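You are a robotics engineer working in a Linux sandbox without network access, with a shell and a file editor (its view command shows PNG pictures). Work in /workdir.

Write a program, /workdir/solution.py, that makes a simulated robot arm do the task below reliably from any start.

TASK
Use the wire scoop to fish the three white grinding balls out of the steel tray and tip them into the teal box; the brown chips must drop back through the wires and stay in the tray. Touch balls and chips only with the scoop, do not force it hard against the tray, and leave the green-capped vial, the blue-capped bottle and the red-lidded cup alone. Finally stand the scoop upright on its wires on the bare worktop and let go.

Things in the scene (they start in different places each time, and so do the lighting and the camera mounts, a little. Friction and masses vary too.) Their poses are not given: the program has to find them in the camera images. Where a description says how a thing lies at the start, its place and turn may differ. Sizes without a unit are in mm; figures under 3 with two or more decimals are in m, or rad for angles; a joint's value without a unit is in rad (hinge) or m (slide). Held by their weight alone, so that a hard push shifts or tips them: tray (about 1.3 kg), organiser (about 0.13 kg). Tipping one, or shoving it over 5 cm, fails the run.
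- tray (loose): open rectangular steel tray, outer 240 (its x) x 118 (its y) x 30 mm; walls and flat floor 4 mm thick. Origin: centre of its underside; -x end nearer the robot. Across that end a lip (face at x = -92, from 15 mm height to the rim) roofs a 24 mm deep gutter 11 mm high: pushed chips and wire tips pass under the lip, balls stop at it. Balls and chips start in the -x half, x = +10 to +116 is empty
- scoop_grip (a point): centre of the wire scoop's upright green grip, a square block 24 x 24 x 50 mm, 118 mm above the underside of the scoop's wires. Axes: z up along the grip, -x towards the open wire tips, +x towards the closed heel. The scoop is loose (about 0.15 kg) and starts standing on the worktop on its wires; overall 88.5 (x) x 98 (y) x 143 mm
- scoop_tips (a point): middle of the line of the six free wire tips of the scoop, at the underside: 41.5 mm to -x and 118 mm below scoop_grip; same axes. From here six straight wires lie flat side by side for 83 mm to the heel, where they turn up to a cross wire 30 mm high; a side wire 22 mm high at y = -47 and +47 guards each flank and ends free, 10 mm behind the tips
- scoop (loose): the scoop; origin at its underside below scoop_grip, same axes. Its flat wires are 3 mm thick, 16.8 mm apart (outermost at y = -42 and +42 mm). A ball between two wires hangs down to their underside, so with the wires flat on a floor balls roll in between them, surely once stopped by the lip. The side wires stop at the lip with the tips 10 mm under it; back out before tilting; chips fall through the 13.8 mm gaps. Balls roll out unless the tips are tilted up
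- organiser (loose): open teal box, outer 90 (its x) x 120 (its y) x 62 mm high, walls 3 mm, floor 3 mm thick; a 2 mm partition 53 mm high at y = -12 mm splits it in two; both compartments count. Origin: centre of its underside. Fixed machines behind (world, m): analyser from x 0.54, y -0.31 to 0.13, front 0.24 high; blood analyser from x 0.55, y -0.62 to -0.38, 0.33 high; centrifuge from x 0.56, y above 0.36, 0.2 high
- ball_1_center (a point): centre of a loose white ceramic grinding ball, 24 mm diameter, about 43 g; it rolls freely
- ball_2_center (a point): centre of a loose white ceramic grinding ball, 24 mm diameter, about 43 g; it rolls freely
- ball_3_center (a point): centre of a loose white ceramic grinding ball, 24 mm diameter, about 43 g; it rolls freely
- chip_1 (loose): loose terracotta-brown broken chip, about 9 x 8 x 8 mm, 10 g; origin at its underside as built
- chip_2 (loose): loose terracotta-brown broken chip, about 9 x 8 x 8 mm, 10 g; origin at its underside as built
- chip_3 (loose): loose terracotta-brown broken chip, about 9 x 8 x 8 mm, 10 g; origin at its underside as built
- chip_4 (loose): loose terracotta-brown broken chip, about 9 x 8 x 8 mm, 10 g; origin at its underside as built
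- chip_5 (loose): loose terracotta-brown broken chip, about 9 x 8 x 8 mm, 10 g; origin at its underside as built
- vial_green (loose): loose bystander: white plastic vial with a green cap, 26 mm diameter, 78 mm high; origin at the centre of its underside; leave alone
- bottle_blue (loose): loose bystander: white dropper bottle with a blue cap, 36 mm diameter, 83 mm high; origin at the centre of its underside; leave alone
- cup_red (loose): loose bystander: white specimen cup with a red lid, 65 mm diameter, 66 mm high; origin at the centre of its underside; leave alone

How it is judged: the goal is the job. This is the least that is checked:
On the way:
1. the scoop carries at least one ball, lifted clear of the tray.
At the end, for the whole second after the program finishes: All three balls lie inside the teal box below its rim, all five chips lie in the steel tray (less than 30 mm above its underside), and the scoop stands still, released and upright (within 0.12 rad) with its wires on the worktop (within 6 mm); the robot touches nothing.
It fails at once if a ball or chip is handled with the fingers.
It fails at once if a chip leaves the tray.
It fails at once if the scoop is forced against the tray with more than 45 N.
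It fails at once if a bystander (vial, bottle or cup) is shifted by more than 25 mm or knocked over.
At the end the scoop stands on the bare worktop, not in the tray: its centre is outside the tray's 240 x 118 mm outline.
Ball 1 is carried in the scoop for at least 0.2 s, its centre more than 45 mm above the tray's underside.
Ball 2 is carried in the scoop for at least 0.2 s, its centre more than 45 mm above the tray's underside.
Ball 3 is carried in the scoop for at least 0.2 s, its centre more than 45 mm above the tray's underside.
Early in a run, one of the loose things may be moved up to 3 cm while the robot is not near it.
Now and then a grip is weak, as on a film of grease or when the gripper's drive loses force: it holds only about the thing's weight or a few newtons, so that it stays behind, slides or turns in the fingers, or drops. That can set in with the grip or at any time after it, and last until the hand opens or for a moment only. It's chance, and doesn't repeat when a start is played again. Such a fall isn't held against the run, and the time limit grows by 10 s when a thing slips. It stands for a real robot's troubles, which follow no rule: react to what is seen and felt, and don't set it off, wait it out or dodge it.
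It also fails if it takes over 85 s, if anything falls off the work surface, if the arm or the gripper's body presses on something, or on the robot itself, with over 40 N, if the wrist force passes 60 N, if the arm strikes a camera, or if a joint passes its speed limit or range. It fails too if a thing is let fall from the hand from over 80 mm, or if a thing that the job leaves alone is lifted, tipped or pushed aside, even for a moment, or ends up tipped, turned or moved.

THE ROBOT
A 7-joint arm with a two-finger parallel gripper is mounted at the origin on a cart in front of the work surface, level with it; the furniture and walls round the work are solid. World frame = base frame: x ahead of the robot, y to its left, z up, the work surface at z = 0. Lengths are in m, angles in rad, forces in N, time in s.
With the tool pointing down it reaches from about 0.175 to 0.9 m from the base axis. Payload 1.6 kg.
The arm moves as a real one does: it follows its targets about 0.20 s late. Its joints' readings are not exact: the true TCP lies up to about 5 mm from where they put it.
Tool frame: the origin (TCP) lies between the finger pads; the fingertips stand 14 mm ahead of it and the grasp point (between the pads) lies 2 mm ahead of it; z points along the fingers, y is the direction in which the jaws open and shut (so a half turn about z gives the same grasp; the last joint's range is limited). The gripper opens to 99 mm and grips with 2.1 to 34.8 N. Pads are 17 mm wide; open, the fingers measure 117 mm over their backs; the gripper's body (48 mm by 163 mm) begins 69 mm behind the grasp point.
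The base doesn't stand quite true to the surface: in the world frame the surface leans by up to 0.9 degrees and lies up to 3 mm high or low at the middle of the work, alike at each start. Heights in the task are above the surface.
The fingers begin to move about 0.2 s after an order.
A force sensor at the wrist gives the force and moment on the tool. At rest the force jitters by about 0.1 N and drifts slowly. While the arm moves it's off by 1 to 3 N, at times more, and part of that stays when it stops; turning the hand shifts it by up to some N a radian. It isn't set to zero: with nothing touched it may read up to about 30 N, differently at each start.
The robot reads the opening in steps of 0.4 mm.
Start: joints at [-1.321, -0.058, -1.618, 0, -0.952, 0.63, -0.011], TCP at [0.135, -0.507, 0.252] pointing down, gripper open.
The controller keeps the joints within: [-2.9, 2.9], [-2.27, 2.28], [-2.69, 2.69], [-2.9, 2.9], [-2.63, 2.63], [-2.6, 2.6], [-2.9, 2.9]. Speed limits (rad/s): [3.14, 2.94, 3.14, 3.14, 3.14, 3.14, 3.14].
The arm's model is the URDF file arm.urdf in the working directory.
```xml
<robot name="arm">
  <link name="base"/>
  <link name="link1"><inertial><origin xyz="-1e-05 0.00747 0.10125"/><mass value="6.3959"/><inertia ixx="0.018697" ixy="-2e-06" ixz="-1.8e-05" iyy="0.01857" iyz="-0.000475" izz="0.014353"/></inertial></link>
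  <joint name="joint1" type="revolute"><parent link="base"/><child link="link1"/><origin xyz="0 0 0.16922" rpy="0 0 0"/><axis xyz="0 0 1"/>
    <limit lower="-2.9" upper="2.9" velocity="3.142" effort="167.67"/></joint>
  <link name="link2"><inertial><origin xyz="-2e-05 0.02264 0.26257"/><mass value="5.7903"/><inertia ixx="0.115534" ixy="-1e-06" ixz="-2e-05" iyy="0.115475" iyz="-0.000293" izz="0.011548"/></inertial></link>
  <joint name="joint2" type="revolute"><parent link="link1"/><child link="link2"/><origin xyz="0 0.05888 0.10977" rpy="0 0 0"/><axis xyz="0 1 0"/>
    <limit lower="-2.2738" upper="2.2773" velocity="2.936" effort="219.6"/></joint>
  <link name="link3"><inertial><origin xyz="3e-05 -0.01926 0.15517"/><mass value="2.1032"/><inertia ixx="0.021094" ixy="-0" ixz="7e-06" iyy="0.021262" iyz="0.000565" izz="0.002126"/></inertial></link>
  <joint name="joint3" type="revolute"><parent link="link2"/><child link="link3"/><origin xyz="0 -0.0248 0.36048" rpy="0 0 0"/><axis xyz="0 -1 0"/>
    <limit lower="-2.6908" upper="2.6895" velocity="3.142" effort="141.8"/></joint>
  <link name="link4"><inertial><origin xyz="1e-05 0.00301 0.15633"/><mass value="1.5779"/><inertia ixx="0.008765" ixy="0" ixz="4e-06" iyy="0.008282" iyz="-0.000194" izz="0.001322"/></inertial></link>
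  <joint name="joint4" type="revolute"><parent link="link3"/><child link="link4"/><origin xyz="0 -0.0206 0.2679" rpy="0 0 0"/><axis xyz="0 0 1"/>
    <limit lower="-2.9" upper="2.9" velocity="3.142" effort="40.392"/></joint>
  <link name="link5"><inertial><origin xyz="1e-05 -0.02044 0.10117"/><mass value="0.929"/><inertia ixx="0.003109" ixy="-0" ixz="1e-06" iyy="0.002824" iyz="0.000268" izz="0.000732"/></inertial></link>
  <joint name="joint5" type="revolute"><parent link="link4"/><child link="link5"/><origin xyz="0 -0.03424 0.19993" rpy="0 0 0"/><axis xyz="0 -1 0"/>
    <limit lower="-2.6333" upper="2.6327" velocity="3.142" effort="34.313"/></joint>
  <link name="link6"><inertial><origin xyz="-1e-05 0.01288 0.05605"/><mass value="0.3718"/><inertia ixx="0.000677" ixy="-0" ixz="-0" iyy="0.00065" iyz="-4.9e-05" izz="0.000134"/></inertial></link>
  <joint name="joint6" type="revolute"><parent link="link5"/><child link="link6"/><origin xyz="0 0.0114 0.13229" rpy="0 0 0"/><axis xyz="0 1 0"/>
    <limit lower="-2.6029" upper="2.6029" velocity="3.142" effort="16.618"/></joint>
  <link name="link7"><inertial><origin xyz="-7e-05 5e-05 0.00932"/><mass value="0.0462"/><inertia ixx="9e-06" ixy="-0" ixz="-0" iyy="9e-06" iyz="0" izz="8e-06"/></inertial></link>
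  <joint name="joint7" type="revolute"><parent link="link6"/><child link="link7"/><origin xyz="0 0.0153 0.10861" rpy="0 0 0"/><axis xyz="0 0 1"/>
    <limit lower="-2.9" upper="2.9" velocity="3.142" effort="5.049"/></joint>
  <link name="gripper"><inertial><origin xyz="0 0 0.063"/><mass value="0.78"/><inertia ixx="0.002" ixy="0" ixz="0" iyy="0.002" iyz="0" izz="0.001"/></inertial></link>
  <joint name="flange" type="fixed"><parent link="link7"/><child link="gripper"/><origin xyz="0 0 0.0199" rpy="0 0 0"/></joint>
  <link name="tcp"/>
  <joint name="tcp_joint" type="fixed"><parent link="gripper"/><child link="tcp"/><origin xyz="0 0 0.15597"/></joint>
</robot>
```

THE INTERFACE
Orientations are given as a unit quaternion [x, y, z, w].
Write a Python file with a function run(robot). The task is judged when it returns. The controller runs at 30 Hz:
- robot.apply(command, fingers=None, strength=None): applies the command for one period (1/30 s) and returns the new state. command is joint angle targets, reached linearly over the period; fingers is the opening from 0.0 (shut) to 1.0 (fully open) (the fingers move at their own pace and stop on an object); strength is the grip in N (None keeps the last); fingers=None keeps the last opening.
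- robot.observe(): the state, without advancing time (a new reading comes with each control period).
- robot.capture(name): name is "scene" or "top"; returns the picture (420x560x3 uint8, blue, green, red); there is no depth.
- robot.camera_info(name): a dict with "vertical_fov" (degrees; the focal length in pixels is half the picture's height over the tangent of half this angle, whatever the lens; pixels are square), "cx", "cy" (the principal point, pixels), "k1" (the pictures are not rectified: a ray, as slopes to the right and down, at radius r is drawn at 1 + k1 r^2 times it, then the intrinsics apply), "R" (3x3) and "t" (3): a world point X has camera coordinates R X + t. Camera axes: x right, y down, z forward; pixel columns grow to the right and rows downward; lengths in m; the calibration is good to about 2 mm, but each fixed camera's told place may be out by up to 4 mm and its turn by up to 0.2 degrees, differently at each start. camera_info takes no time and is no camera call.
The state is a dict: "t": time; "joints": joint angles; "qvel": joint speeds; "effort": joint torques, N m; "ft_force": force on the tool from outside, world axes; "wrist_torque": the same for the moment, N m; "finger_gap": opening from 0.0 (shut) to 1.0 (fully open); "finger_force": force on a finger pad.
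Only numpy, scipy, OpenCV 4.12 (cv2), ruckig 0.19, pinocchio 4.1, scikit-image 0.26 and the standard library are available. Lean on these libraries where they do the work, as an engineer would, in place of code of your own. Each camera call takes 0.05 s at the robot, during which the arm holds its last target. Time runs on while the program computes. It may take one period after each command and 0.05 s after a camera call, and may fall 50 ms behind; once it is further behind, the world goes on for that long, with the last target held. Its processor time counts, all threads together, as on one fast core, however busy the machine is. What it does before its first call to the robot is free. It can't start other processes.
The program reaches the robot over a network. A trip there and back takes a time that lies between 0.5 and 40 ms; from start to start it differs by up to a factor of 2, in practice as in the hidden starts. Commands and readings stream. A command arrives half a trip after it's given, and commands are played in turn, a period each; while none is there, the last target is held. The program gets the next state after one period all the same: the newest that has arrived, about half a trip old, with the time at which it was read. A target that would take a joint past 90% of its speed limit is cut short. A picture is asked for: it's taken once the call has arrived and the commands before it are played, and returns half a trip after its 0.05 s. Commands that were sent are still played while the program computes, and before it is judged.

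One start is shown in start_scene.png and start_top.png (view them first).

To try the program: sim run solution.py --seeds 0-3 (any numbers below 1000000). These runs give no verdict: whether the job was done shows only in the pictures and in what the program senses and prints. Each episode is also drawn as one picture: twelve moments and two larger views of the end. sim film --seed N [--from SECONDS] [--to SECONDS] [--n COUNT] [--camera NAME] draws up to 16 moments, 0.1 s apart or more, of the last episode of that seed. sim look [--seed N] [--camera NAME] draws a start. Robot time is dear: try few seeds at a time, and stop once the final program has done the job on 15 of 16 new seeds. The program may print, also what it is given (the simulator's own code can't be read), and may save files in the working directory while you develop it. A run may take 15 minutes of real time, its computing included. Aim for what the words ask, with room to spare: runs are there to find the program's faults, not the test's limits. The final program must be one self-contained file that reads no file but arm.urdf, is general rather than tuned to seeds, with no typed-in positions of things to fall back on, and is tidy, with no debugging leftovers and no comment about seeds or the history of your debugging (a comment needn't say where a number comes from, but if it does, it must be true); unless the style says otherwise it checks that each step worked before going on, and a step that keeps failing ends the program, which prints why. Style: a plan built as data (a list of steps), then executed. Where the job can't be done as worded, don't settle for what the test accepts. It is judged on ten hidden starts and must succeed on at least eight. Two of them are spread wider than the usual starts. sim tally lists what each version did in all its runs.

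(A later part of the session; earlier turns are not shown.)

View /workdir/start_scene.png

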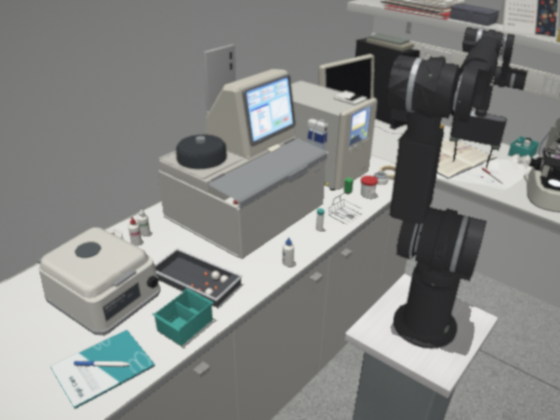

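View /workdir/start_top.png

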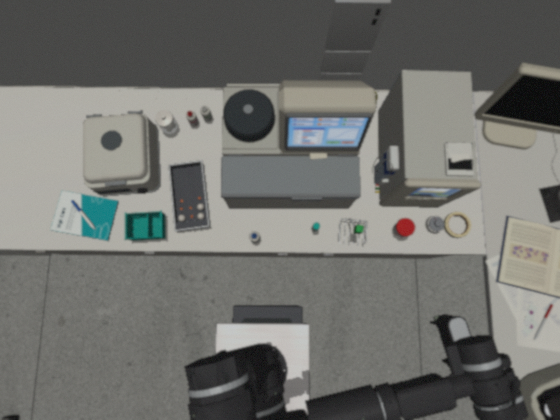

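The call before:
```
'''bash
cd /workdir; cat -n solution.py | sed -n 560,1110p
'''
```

```text
   560	    """What is known about the scene, and the steps that act on it."""
   561	
   562	    def __init__(self, robot):
   563	        self.robot, self.arm = robot, Arm(robot)
   564	        self.where = {}             # name -> [x, y, z, yaw]
   565	        self.error = {}             # (name, camera) -> what to add to a pose from that camera alone
   566	        self.spot = None            # the scoop's place on the worktop
   567	        self.grip_height = None     # as the cameras see it with the scoop on the worktop
   568	        self.sag = 0.0              # grip_sag() just after gripping
   569	        self.entry = np.array([ENTRY_X, 0.0])               # where to dip in, in the tray's frame
   570	        self.centre_y = self.floor_z = self.lip_x = None    # found by touch, in the tray's frame
   571	        self.boxed = 0              # balls seen in the box
   572	        self.scoop_lost = True      # it has to be looked for
   573	        self.holding = False
   574	        self.on_floor = False       # it was set down in the tray and can sweep from there
   575	        self.loaded = False         # there may be balls in it
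   576	        self.delivered = self.parked = False
   577	
   578	    # Helpers.
   579	
   580	    def look(self, camera):
   581	        return View(camera, self.robot.camera_info(camera), self.robot.capture(camera))
   582	
   583	    def remember(self, name, views, found, height):
   584	        """Combine the poses that the cameras found from features `height` above the origin."""
   585	        up = np.array([0, 0, height])
   586	        place = nearest_to_rays(views, [pose[:3] + up for pose in found], found[0][2] + height) - up
   587	        self.where[name] = np.append(place, np.mean([pose[3] for pose in found]))
   588	        for view, pose in zip(views, found):
   589	            self.error[name, view.camera] = self.where[name] - pose
   590	
   591	    def as_seen(self, name, view):
   592	        return self.where[name] - self.error[name, view.camera]
   593	
   594	    def update(self, thing, view):
   595	        """Find the tray or the box again, in one picture."""
   596	        old = self.as_seen(thing.name, view)
   597	        new = find_container(view, thing, old)
   598	        along, across, _ = np.abs(moved(np.linalg.inv(frame(*old)), new[:3]))
   599	        off_line = across > 0.002 or abs(new[3] - old[3]) > 0.015
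   600	        if off_line or along > 0.002:
   601	            self.where[thing.name] += new - old
   602	        if thing is TRAY and off_line:
   603	            self.centre_y = None
   604	        if thing is TRAY and max(along, across) > 0.008:
   605	            self.entry = np.array([ENTRY_X, 0.0])
   606	
   607	    def in_tray(self, x, y, z, pitch=0.0, roll=0.0, part=(0, 0, 0)):
   608	        tray = self.where["tray"]
   609	        return pose_at(moved(frame(*tray), [x, y, z]), tray[3], pitch, roll, part)
   610	
   611	    def tray_coordinates(self, pose):
   612	        return moved(np.linalg.inv(frame(*self.where["tray"])), pose[:3])
   613	
   614	    def over_tray(self, pose):
   615	        return np.all(np.abs(self.tray_coordinates(pose)[:2]) < np.array(TRAY_SIZE[:2]) / 2)
   616	
   617	    def entry_y(self):
   618	        return self.entry[1] if self.centre_y is None else self.centre_y
   619	
   620	    def travel(self, goal, pace=CAREFUL, height=CARRY_Z):
   621	        """Go up, out to the lane in front of the machines, along it, and in to the goal."""
   622	        start = self.arm.pose
   623	        far = abs(goal[1] - start[1]) > 0.05 or abs(goal[3] - start[3]) > 0.5
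   624	        height = max(height if far else goal[2], start[2])
   625	        route = [np.array([*end[:2], height, *end[3:]]) for end in (start, goal)]
   626	        if far:
   627	            route[1:1] = [np.array([min(end[0], LANE_X), *end[1:]]) for end in route]
   628	        self.arm.move(*route, goal, pace=pace)
   629	
   630	    def check_fingers(self, steady=True):
   631	        """With `steady`, even a passing loss of force counts: the scoop will have turned."""
   632	        arm = self.arm
   633	        if arm.gap() < GRIP_SIZE[1] - 0.004:
   634	            self.holding, self.scoop_lost = False, True
   635	            raise Slipped("the scoop is not between the fingers")
   636	        force = arm.weakest_grip if steady else arm.state["finger_force"]
   637	        if force < 0.7 * GRIP_FORCE or arm.gap() > GRIP_SIZE[1] + 0.002:
   638	            raise Slipped("the fingers have given way")
   639	
   640	    def slide(self, view):
   641	        """How far the scoop has slid down in the fingers."""
   642	        sag = grip_sag(view, self.arm.actual())
   643	        return 0.0 if sag is None else sag - self.sag
   644	
   645	    def check_hold(self, steady=True):
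   646	        """Make sure that the scoop is still held as it was gripped; returns the picture used."""
   647	        self.arm.wait(0.25)
   648	        self.check_fingers(steady)
   649	        view = self.look("scene")
   650	        slide = self.slide(view)
   651	        if slide > 0.015 or (steady and not -0.015 < slide < 0.011):
   652	            raise Slipped(f"the scoop has slid {1000 * slide:.0f} mm in the fingers")
   653	        return view
   654	
   655	    def touch_down(self, lowest, pace=FEEL):
   656	        """Lower the scoop until it rests on something; False if it has not by `lowest`."""
   657	        self.arm.tare()
   658	        return self.arm.shift([0, 0, lowest - self.arm.pose[2]], pace=pace,
   659	                              until=lambda: self.arm.support() > 2.0)
   660	
   661	    def let_go(self):
   662	        self.arm.wait(0.55, fingers=1.0)
   663	        self.holding = False
   664	        if self.arm.gap() < 0.05:
   665	            raise Failed("the fingers did not open")
   666	        self.arm.shift([0, 0, HOVER], pace=BRISK)
   667	
   668	    # Getting hold of the scoop.
   669	
   670	    def set_down(self):
   671	        """Stand a badly held scoop on a level place; one with balls in it goes into the tray."""
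   672	        arm = self.arm
   673	        drop = max(self.slide(self.look("scene")), 0.0)
   674	        into_tray = not self.delivered and (self.loaded or self.over_tray(arm.pose))
   675	        if not into_tray:
   676	            self.travel(pose_at([*self.spot[:2], 0.022 + drop], self.spot[3]), height=CARRY_Z + drop)
   677	        elif self.over_tray(arm.pose) and arm.pose[2] < TRAY_SIZE[2]:
   678	            x = max(self.tray_coordinates(arm.pose)[0], LIP_STOP_X + 0.02)
   679	            arm.move(self.in_tray(x, self.entry_y(), arm.pose[2] + 0.003), pace=SWEEP)
   680	        else:
   681	            x, y = self.entry[0] - 0.008, self.entry_y()
   682	            self.travel(self.in_tray(x, y, 0.05 + drop, max(arm.pose[4], 0)), height=CARRY_Z + drop)
   683	            arm.move(self.in_tray(x, y, 0.04 + drop))
   684	        if arm.gap() < GRIP_SIZE[1] - 0.004:
   685	            self.holding, self.scoop_lost = False, True
   686	            return
   687	        self.touch_down(-0.004, SLOW)
   688	        self.where["scoop"] = np.array([*arm.pose[:2], TRAY_WALL * into_tray, arm.pose[3]])
   689	        if into_tray:
   690	            self.error["scoop", "scene"] = self.error["tray", "scene"] * [1, 1, 0, 0]
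   691	        self.scoop_lost = arm.pose[2] > 0.022 + drop        # it is propped up on something
   692	        self.on_floor = into_tray and not self.scoop_lost
   693	        self.parked = self.delivered and not self.scoop_lost
   694	        self.let_go()
   695	
   696	    def stand_aside(self):
   697	        """Take the empty hand out of the cameras' way."""
   698	        arm = self.arm
   699	        self.where["scoop"][3] = arm.pose[3]
   700	        arm.wait(PERIOD, fingers=1.0)
   701	        self.travel(pose_at([0.33, max(arm.pose[1] - 0.45, -0.6), 0.16], 0.0), BRISK, height=0.16)
   702	        arm.wait(0.25)
   703	
   704	    def survey(self):
   705	        views = [self.look("top"), self.look("scene")]
   706	        for thing in (TRAY, BOX):
   707	            from_top = find_container(views[0], thing, search(views[0], thing)[0])
   708	            found = [from_top, find_container(views[1], thing, from_top)]
   709	            if np.linalg.norm(found[0][:2] - found[1][:2]) > 0.03:
   710	                raise Failed(f"the cameras disagree about the {thing.name}")
   711	            self.remember(thing.name, views, found, thing.size[2] / 2)
   712	        self.centre_y = None
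   713	
   714	    def find_scoop(self):
   715	        expected = self.where["scoop"][3] if "scoop" in self.where else 0.0
   716	        views = [self.look("top"), self.look("scene")]
   717	        place = nearest_to_rays(views, [find_grip(view) + [0, 0, GRIP_Z] for view in views])
   718	        if self.grip_height is None:        # at the start it stands on the worktop
   719	            self.grip_height = place[2]
   720	        z = place[2] - self.grip_height
   721	        if z < -0.025:
   722	            raise Hopeless("the scoop has fallen over")
   723	        if z < 0.014:
   724	            z = TRAY_WALL if self.over_tray(place) else 0.0
   725	        found = [find_grip(view, z) for view in views]
   726	        yaw = self.where["tray"][3] if z == TRAY_WALL else find_scoop_yaw(views, found, expected)
   727	        self.remember("scoop", views, [np.append(place, yaw) for place in found], GRIP_Z)
   728	        self.scoop_lost = self.on_floor = False
   729	
   730	    def follow_scoop(self, height, tolerance):
   731	        """Keep the open hand `height` over the scoop, which may have been moved or have settled."""
   732	        scoop = self.where["scoop"]
   733	        for _ in range(3):
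   734	            view = self.look("scene")
   735	            change = find_grip(view, scoop[2]) - self.as_seen("scoop", view)[:3]
   736	            if np.linalg.norm(change) < tolerance:
   737	                return view
   738	            if np.linalg.norm(change) > 0.05:
   739	                break
   740	            scoop[:3] += change
   741	            self.arm.move(self.above_scoop(height))
   742	            self.arm.wait(0.2)
   743	        raise Failed("the scoop is not where it was seen")
   744	
   745	    def above_scoop(self, height):
   746	        scoop = self.where["scoop"]
   747	        return pose_at(scoop[:3] + [0, 0, height], scoop[3])
   748	
   749	    def reach_scoop(self):
   750	        arm, scoop = self.arm, self.where["scoop"]
   751	        self.scoop_lost = True
   752	        bearing = np.arctan2(scoop[1], scoop[0])
   753	        scoop[3] = bearing + wrapped(scoop[3] - bearing)
   754	        arm.wait(PERIOD, fingers=1.0)
   755	        if np.linalg.norm(arm.pose[:2] - scoop[:2]) > 0.01:
   756	            self.travel(self.above_scoop(HOVER), BRISK)
   757	        arm.wait(0.1)
   758	        view = self.follow_scoop(HOVER, 0.004)
   759	        if scoop[2] == TRAY_WALL:
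   760	            self.update(TRAY, view)
   761	
   762	    def straddle_grip(self):
   763	        """Lower the open fingers round the grip, slowly while their tips pass its top."""
   764	        arm = self.arm
   765	        arm.move(self.above_scoop(0.043), pace=BRISK)
   766	        arm.tare(0.2)
   767	        self.follow_scoop(0.043, 0.009)
   768	        if arm.move(self.above_scoop(0.026), pace=Pace(0.035, 0.4),
   769	                    until=lambda: arm.support() > 5.0):
   770	            arm.move(self.above_scoop(HOVER))
   771	            raise Failed("a finger came down on the grip")
   772	        arm.move(self.above_scoop(0.0), pace=BRISK)
   773	        self.follow_scoop(0.0, 0.011)
   774	
   775	    def held_square(self):
   776	        return abs(self.arm.gap() - GRIP_SIZE[1]) < 0.0006
   777	
   778	    def grip_scoop(self):
   779	        arm, scoop = self.arm, self.where["scoop"]
   780	        self.loaded = not self.delivered and self.over_tray(scoop)
   781	        for opening in np.linspace(0.6, 0.15, 12):
   782	            arm.wait(PERIOD, fingers=opening, strength=GRIP_FORCE)
   783	        arm.wait(0.45, fingers=0.0)
   784	        if arm.gap() > GRIP_SIZE[1] and not self.held_square():     # a second squeeze squares it up
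   785	            arm.wait(0.4, fingers=0.4)
   786	            arm.wait(0.5, fingers=0.0)
   787	        wedged = self.over_tray(scoop) and 0 < arm.gap() - GRIP_SIZE[1] < 0.008
   788	        if not (self.held_square() or wedged):
   789	            self.let_go()
   790	            raise Failed("the fingers did not close on the grip's flats")
   791	        self.holding, self.scoop_lost = True, False
   792	        if self.spot is None:
   793	            self.spot = scoop.copy()
   794	        arm.weakest_grip = arm.state["finger_force"]
   795	        self.sag = grip_sag(self.look("scene"), arm.actual()) or 0.0
   796	        can_centre = self.centre_y is not None or self.tray_coordinates(scoop)[0] > ENTRY_X - 0.025
   797	        self.on_floor = self.on_floor and can_centre and self.held_square()
   798	
   799	    def lift_scoop(self):
   800	        arm = self.arm
   801	        if self.loaded:
   802	            x, y, z = self.tray_coordinates(arm.pose)
   803	            arm.move(self.in_tray(max(x, LIP_STOP_X + 0.02), y, z + 0.003, 0.05), pace=SWEEP)
   804	        arm.move(pose_at(arm.pose[:3] + [0, 0, 0.06], arm.pose[3], 0.15 * self.loaded))
   805	        self.check_hold()
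   806	        if self.where["scoop"][2] > TRAY_WALL or not self.held_square():
   807	            raise Slipped("the scoop was not standing level and free when it was gripped")
   808	
   809	    # Fishing.
   810	
   811	    def reach_tray(self):
   812	        self.travel(self.in_tray(*self.entry, 0.07, 0.15 * self.loaded))
   813	        self.update(TRAY, self.check_hold())
   814	
   815	    def room_for_hand(self):
   816	        """The least gap between the hand's body and the analyser's side during a sweep."""
   817	        nearest = min(self.in_tray(x, 0, 0)[1] for x in (ENTRY_X, LIP_STOP_X))
   818	        return nearest - BODY_HALF_WIDTH - ANALYSER_SIDE
   819	
   820	    def make_room(self):
   821	        """Lean the hand away from the analyser and draw the tray along by its left wall."""
   822	        arm, edge = self.arm, (0, WIRE_HALF_SPAN, 0)
   823	        pull = min(0.012 - self.room_for_hand(), 0.03)
   824	
   825	        def edge_at(y, z=0.021):
   826	            return self.in_tray(0.025, y, z, roll=-0.2, part=edge)
   827	
   828	        arm.move(edge_at(WIRE_HALF_SPAN, 0.075), edge_at(WIRE_HALF_SPAN, 0.04))
   829	        arm.move(edge_at(WIRE_HALF_SPAN), pace=SWEEP)
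   830	        arm.tare()
   831	        if arm.move(edge_at(WIRE_HALF_SPAN + 2.2 * WALL_GAP), pace=FEEL,
   832	                    until=lambda: arm.push()[1] < -0.3):
   833	            wall = self.tray_coordinates(moved(frame(*arm.pose), edge))[1]
   834	            arm.move(edge_at(wall + pull), pace=SLOW)
   835	            arm.wait(0.4)
   836	        arm.shift([0, -0.005, 0], pace=SLOW)
   837	        arm.shift([0, 0, 0.06])
   838	        self.update(TRAY, self.check_hold())
   839	        if self.room_for_hand() < LEAST_ROOM:
   840	            raise Failed("the tray is still too near the analyser")
   841	
   842	    def dip_in(self):
   843	        """Lower the flat wires below the rim, in the tray's empty half."""
   844	        arm = self.arm
   845	
   846	        def over_entry(z, tilt):
   847	            return self.in_tray(self.entry[0], self.entry_y(), z, tilt * self.loaded)
   848	
   849	        arm.move(over_entry(0.068, 0.15), over_entry(0.052, 0.04))
   850	        self.update(TRAY, self.look("scene"))
   851	        if self.room_for_hand() < LEAST_ROOM:
   852	            arm.shift([0, 0, 0.02])
   853	            raise Failed("the tray has moved too near the analyser")
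   854	        arm.move(over_entry(0.052, 0.04), over_entry(0.039, 0.04))
   855	        arm.tare(0.3)
   856	        if arm.shift([0, 0, PROBE_Z - arm.pose[2]], pace=SLOW,
   857	                     until=lambda: arm.support() > 3.0 or np.linalg.norm(arm.push(2)) > 0.7):
   858	            away = arm.push(2) * [0.5, 1]
   859	            self.entry += 0.007 * away / np.linalg.norm(away)
   860	            self.centre_y = None
   861	            arm.shift([0, 0, 0.07 - arm.pose[2]])
   862	            self.update(TRAY, self.check_hold())
   863	            raise Failed("the scoop met something on its way into the tray")
   864	
   865	    def feel_wall(self):
   866	        """Touch a side wall with the outermost wire, and so find the tray's centre line."""
   867	        arm = self.arm
   868	        x, y, z = self.tray_coordinates(arm.pose)
   869	        if z < PROBE_Z - 0.002:
   870	            arm.move(self.in_tray(x, y, PROBE_Z, 0.03), pace=SWEEP)
   871	        side = 1 if arm.pose[1] < (ANALYSER_SIDE + CENTRIFUGE_SIDE) / 2 else -1
   872	        arm.tare(0.3)
   873	        if not arm.move(self.in_tray(x, y + side * 2.2 * WALL_GAP, PROBE_Z, arm.pose[4]),
   874	                        pace=FEEL, until=lambda: -side * arm.push()[1] > 0.3):
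   875	            raise Slipped("the tray's wall was not felt")
   876	        self.centre_y = self.tray_coordinates(arm.pose)[1] - side * WALL_GAP
   877	
   878	    def feel_floor(self):
   879	        arm = self.arm
   880	        x, _, z = self.tray_coordinates(arm.pose)
   881	        arm.move(self.in_tray(x, self.centre_y, min(z + 0.004, 0.016)), pace=SWEEP)
   882	        self.on_floor = False
   883	        if not self.touch_down(TRAY_WALL - 0.010):
   884	            raise Slipped("the tray's floor was not felt")
   885	        self.check_fingers()
   886	        if arm.pose[2] > TRAY_WALL + 0.0055:
   887	            raise Slipped("the scoop met the floor too early to be held level")
   888	        self.floor_z = arm.pose[2] + 0.0008
   889	        arm.move(self.in_tray(x, self.centre_y, self.floor_z), pace=SWEEP)
   890	
   891	    def sweep(self):
   892	        """Slide the wires along the floor until the side wires meet the lip."""
   893	        arm = self.arm
   894	        arm.tare()
   895	        for jams, sidestep in enumerate((0.0, 0.003, -0.003)):
   896	            y = self.centre_y + sidestep
   897	            furthest = LIP_STOP_X - 0.013 - 0.005 * jams        # a jam drags the tray a little
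   898	            jammed = arm.move(self.in_tray(LIP_STOP_X + 0.011, y, self.floor_z), pace=SWEEP,
   899	                              until=lambda: arm.push(4)[0] > 1.8)
   900	            if not jammed and not arm.move(self.in_tray(furthest, y, self.floor_z), pace=FEEL,
   901	                                           until=lambda: arm.push(2)[0] > 1.4):
   902	                raise Slipped("the lip was not felt")
   903	            self.lip_x = self.tray_coordinates(arm.pose)[0] + 0.001
   904	            self.check_fingers()
   905	            if self.lip_x < LIP_STOP_X + 0.013 - 0.002 * jams:
   906	                return
   907	            arm.move(self.in_tray(min(self.lip_x + 0.02, ENTRY_X), self.centre_y, self.floor_z),
   908	                     pace=SWEEP)
   909	        raise Slipped("the scoop keeps sticking short of the lip")
   910	
   911	    def tilt_and_sift(self):
   912	        """Let the balls roll to the heel, back out from under the lip, and tilt the tips up."""
   913	        arm, y = self.arm, self.tray_coordinates(self.arm.pose)[1]
   914	
   915	        def heel_at(back, up, tilt):
   916	            return self.in_tray(self.lip_x + WIRE_HALF_LENGTH + back, y, self.floor_z + up, tilt,
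   917	                                part=HEEL)
   918	
   919	        self.loaded = True
   920	        arm.move(heel_at(0.002, 0.0005, 0.05), pace=SWEEP)
   921	        arm.wait(0.4)
   922	        arm.move(heel_at(0.016, 0.0005, 0.06), pace=SLOW)
   923	        arm.move(heel_at(0.028, 0.012, CARRY_TILT), pace=SWEEP)
   924	        self.shake()
   925	        self.check_fingers()
   926	
   927	    def shake(self):
   928	        """Jiggle the scoop low over the tray so that chips drop through the wires."""
   929	        start = self.arm.pose
   930	        for phase in np.linspace(0, 1, 30):
   931	            swing = np.sin(np.pi * phase) * np.sin(2 * np.pi * 3.5 * phase)
   932	            self.arm.command(start + [0.005 * swing, 0, 0, 0, 0, 0])
   933	
   934	    def inspect_catch(self):
   935	        """Raise the scoop over the tray: no chip may be in it, and no ball left below."""
   936	        arm, low = self.arm, self.arm.pose
   937	        for _ in range(3):
   938	            arm.move(self.in_tray(-0.02, self.centre_y, CARRY_Z + 0.01, CARRY_TILT))
   939	            view = self.check_hold()
   940	            if not chip_in_scoop(view, arm.actual()):
   941	                break
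   942	            arm.move(low)
   943	            self.shake()
   944	        else:
   945	            raise Hopeless("a chip is stuck in the scoop")
   946	        self.update(TRAY, view)
   947	        tray = self.as_seen("tray", view)
   948	        far_end = moved(frame(*tray), outline(0.05, 0.07, TRAY_SIZE[2]) + [0.08, 0, 0])
   949	        hidden = basket_pixels(view, arm.actual()) | view.silhouette(far_end)   # by the centrifuge
   950	        left = count_balls(view, TRAY, tray, hidden)
   951	        if left:
   952	            raise Failed(f"{left} of the balls stayed in the tray")
   953	
   954	    # Delivering.
   955	
   956	    def at_box(self, z, tilt):
   957	        """Tips over the box, pointing away from the robot so that the heel clears the machines."""
   958	        box = self.where["box"]
   959	        bearing = np.arctan2(box[1], box[0])
   960	        turn = np.clip(wrapped(box[3] + np.pi - bearing), -WRIST_TURN_LIMIT, WRIST_TURN_LIMIT)
   961	        return pose_at(moved(frame(*box), [-0.011, 0, z]), bearing + turn, tilt, part=TIPS)
   962	
   963	    def reach_box(self):
   964	        place = self.where["box"][:3]
   965	        self.update(BOX, max((self.look("top"), self.look("scene")),
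   966	                             key=lambda view: self.arm.line_of_sight(view.eye, place)))
   967	        self.travel(self.at_box(0.10, 0.2))
   968	        self.check_hold(steady=False)
   969	
   970	    def pour(self):
   971	        arm, extra = self.arm, 0.0
   972	        arm.tare(0.1)
   973	        if arm.move(self.at_box(0.079, 0.12), pace=SLOW, until=lambda: arm.support() > 3.0):
   974	            extra = arm.pose[2] - self.at_box(0.079, arm.pose[4])[2] + 0.004
   975	        arm.move(self.at_box(0.073 + extra, -0.04), pace=SWEEP)
   976	        arm.move(self.at_box(0.070 + extra, POUR_TILT), pace=Pace(0.06, 0.3, 0.18))
   977	        arm.wait(0.5)
   978	        arm.move(self.at_box(CARRY_Z + 0.01 + extra, 0.12))
   979	
   980	    def choose_spot(self):
   981	        """Where the scoop came from, moved along the worktop if something now stands near."""
   982	        foot = TRAY.corners()[:4]
   983	        tray = moved(frame(*self.where["tray"]), np.linspace(foot, np.roll(foot, 1, 0), 30))
   984	        others = cKDTree(np.vstack([coloured_things(self.look("top")), tray.reshape(-1, 3)[:, :2]]))
   985	        footprint = grid(*[(-half, half + 0.005) for half in SCOOP_HALF], 0, 0.0094).reshape(-1, 3)
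   986	
   987	        def merit(spot):
   988	            room = others.query(moved(frame(*spot), footprint)[:, :2])[0].min()
   989	            return min(room, 0.03) - 0.05 * abs(spot[1] - self.spot[1])
   990	
   991	        self.spot = max((self.spot + [0, y, 0, 0] for y in np.arange(-0.08, 0.081, 0.005)), key=merit)
   992	
   993	    def check_delivery(self):
   994	        """Count the balls from over the scoop's spot, where the arm hides neither box nor tray."""
   995	        self.travel(pose_at([min(self.spot[0], LANE_X), self.spot[1], CARRY_Z], self.spot[3], 0.1))
   996	        self.arm.wait(0.25)
   997	        view, before = self.look("top"), self.boxed
   998	        self.boxed, left = (
   999	            count_balls(view, thing, find_container(view, thing, self.as_seen(thing.name, view)))
  1000	            for thing in (BOX, TRAY))
  1001	        if self.boxed <= before and not left:
  1002	            self.check_fingers(steady=False)
  1003	            raise Slipped("no ball came out of the scoop")
  1004	        self.loaded = False
  1005	        if left and self.boxed < BALLS:
  1006	            raise Failed(f"{left} of the balls are still in the tray")
  1007	        self.delivered = True
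  1008	
  1009	    # Putting the scoop away.
  1010	
  1011	    def park(self):
  1012	        arm = self.arm
  1013	        self.check_fingers(steady=False)
  1014	        self.travel(pose_at([*self.spot[:2], 0.05], self.spot[3]))
  1015	        arm.wait(0.25)
  1016	        self.check_fingers(steady=False)
  1017	        arm.shift([0, 0, max(self.slide(self.look("scene")), 0.0) - 0.034])
  1018	        if not self.touch_down(-0.012, Pace(0.015, 0.2)):
  1019	            self.check_fingers(steady=False)
  1020	        self.let_go()
  1021	
  1022	    def check_parked(self):
  1023	        """A grip that is not at its full height would be seen far from the spot."""
  1024	        self.arm.wait(0.3)
  1025	        seen = find_grip(self.look("scene"))
  1026	        if np.linalg.norm(seen[:2] - self.spot[:2]) > 0.04:
  1027	            self.scoop_lost, self.parked = True, False
  1028	            raise Slipped("the scoop is not standing upright on its spot")
  1029	
  1030	
  1031	# ---------------------------------------------------------------------------------------- plan
  1032	
  1033	@dataclass
  1034	class Step:
  1035	    name: str
  1036	    action: Callable
  1037	    retry_from: str = ""                    # where to go on after a failure; by default itself
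  1038	    needed: Callable = lambda job: True
  1039	    tries: int = 3
  1040	
  1041	
  1042	def unfinished(job):
  1043	    return not job.parked
  1044	
  1045	
  1046	def fishing(job):
  1047	    return not job.delivered
  1048	
  1049	
  1050	def entering(job):
  1051	    return fishing(job) and not job.on_floor
  1052	
  1053	
  1054	AFTER_SLIP = "set a slipping scoop down"
  1055	PLAN = [
  1056	    Step(AFTER_SLIP, Job.set_down, needed=lambda job: job.holding),
  1057	    Step("clear the view", Job.stand_aside,
  1058	         needed=lambda job: job.scoop_lost and "scoop" in job.where),
  1059	    Step("find the tray and the box", Job.survey,
  1060	         needed=lambda job: job.scoop_lost and fishing(job)),
  1061	    Step("find the scoop", Job.find_scoop, needed=lambda job: job.scoop_lost),
  1062	    Step("reach for the scoop", Job.reach_scoop, "clear the view", unfinished),
  1063	    Step("straddle its grip", Job.straddle_grip, "clear the view", unfinished),
  1064	    Step("grip the scoop", Job.grip_scoop, "clear the view", unfinished),
  1065	    Step("lift the scoop", Job.lift_scoop, needed=lambda job: unfinished(job) and not job.on_floor),
  1066	    Step("carry it to the tray", Job.reach_tray, needed=entering),
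  1067	    Step("draw the tray away from the analyser", Job.make_room,
  1068	         needed=lambda job: entering(job) and job.room_for_hand() < LEAST_ROOM, tries=2),
  1069	    Step("dip into the tray", Job.dip_in, "draw the tray away from the analyser", entering),
  1070	    Step("feel for the wall", Job.feel_wall,
  1071	         needed=lambda job: fishing(job) and job.centre_y is None),
  1072	    Step("feel for the floor", Job.feel_floor, needed=fishing),
  1073	    Step("sweep to the lip", Job.sweep, needed=fishing),
  1074	    Step("tilt and sift", Job.tilt_and_sift, needed=fishing),
  1075	    Step("inspect the catch", Job.inspect_catch, "dip into the tray", fishing),
  1076	    Step("carry the balls to the box", Job.reach_box, needed=fishing),
  1077	    Step("tip them in", Job.pour, needed=fishing),
  1078	    Step("choose a spot for the scoop", Job.choose_spot, needed=fishing),
  1079	    Step("check the delivery", Job.check_delivery, "carry it to the tray", fishing),
  1080	    Step("stand the scoop on the worktop", Job.park, needed=unfinished),
  1081	    Step("check that it stands", Job.check_parked),
  1082	]
  1083	
  1084	
  1085	def run(robot):
  1086	    job, failures = Job(robot), Counter()
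  1087	    names = [step.name for step in PLAN]
  1088	    index = 0
  1089	    while index < len(PLAN):
  1090	        step = PLAN[index]
  1091	        index += 1
  1092	        if not step.needed(job):
  1093	            continue
  1094	        try:
  1095	            step.action(job)
  1096	        except Failed as failure:
  1097	            failures[step.name] += 1
  1098	            print(f"{job.arm.state['t']:.1f} s, {step.name}: {failure}")
  1099	            if isinstance(failure, Hopeless) or failures[step.name] >= step.tries:
  1100	                print(f"Stopped: could not {step.name}.")
  1101	                return
  1102	            slipped = isinstance(failure, Slipped)
  1103	            index = names.index(AFTER_SLIP if slipped else step.retry_from or step.name)
  1104	    verdict = "Done" if job.boxed == BALLS else "Not done, a ball is missing"
  1105	    print(f"{verdict}: {job.boxed} balls seen in the box, scoop parked, {job.arm.state['t']:.1f} s.")
```

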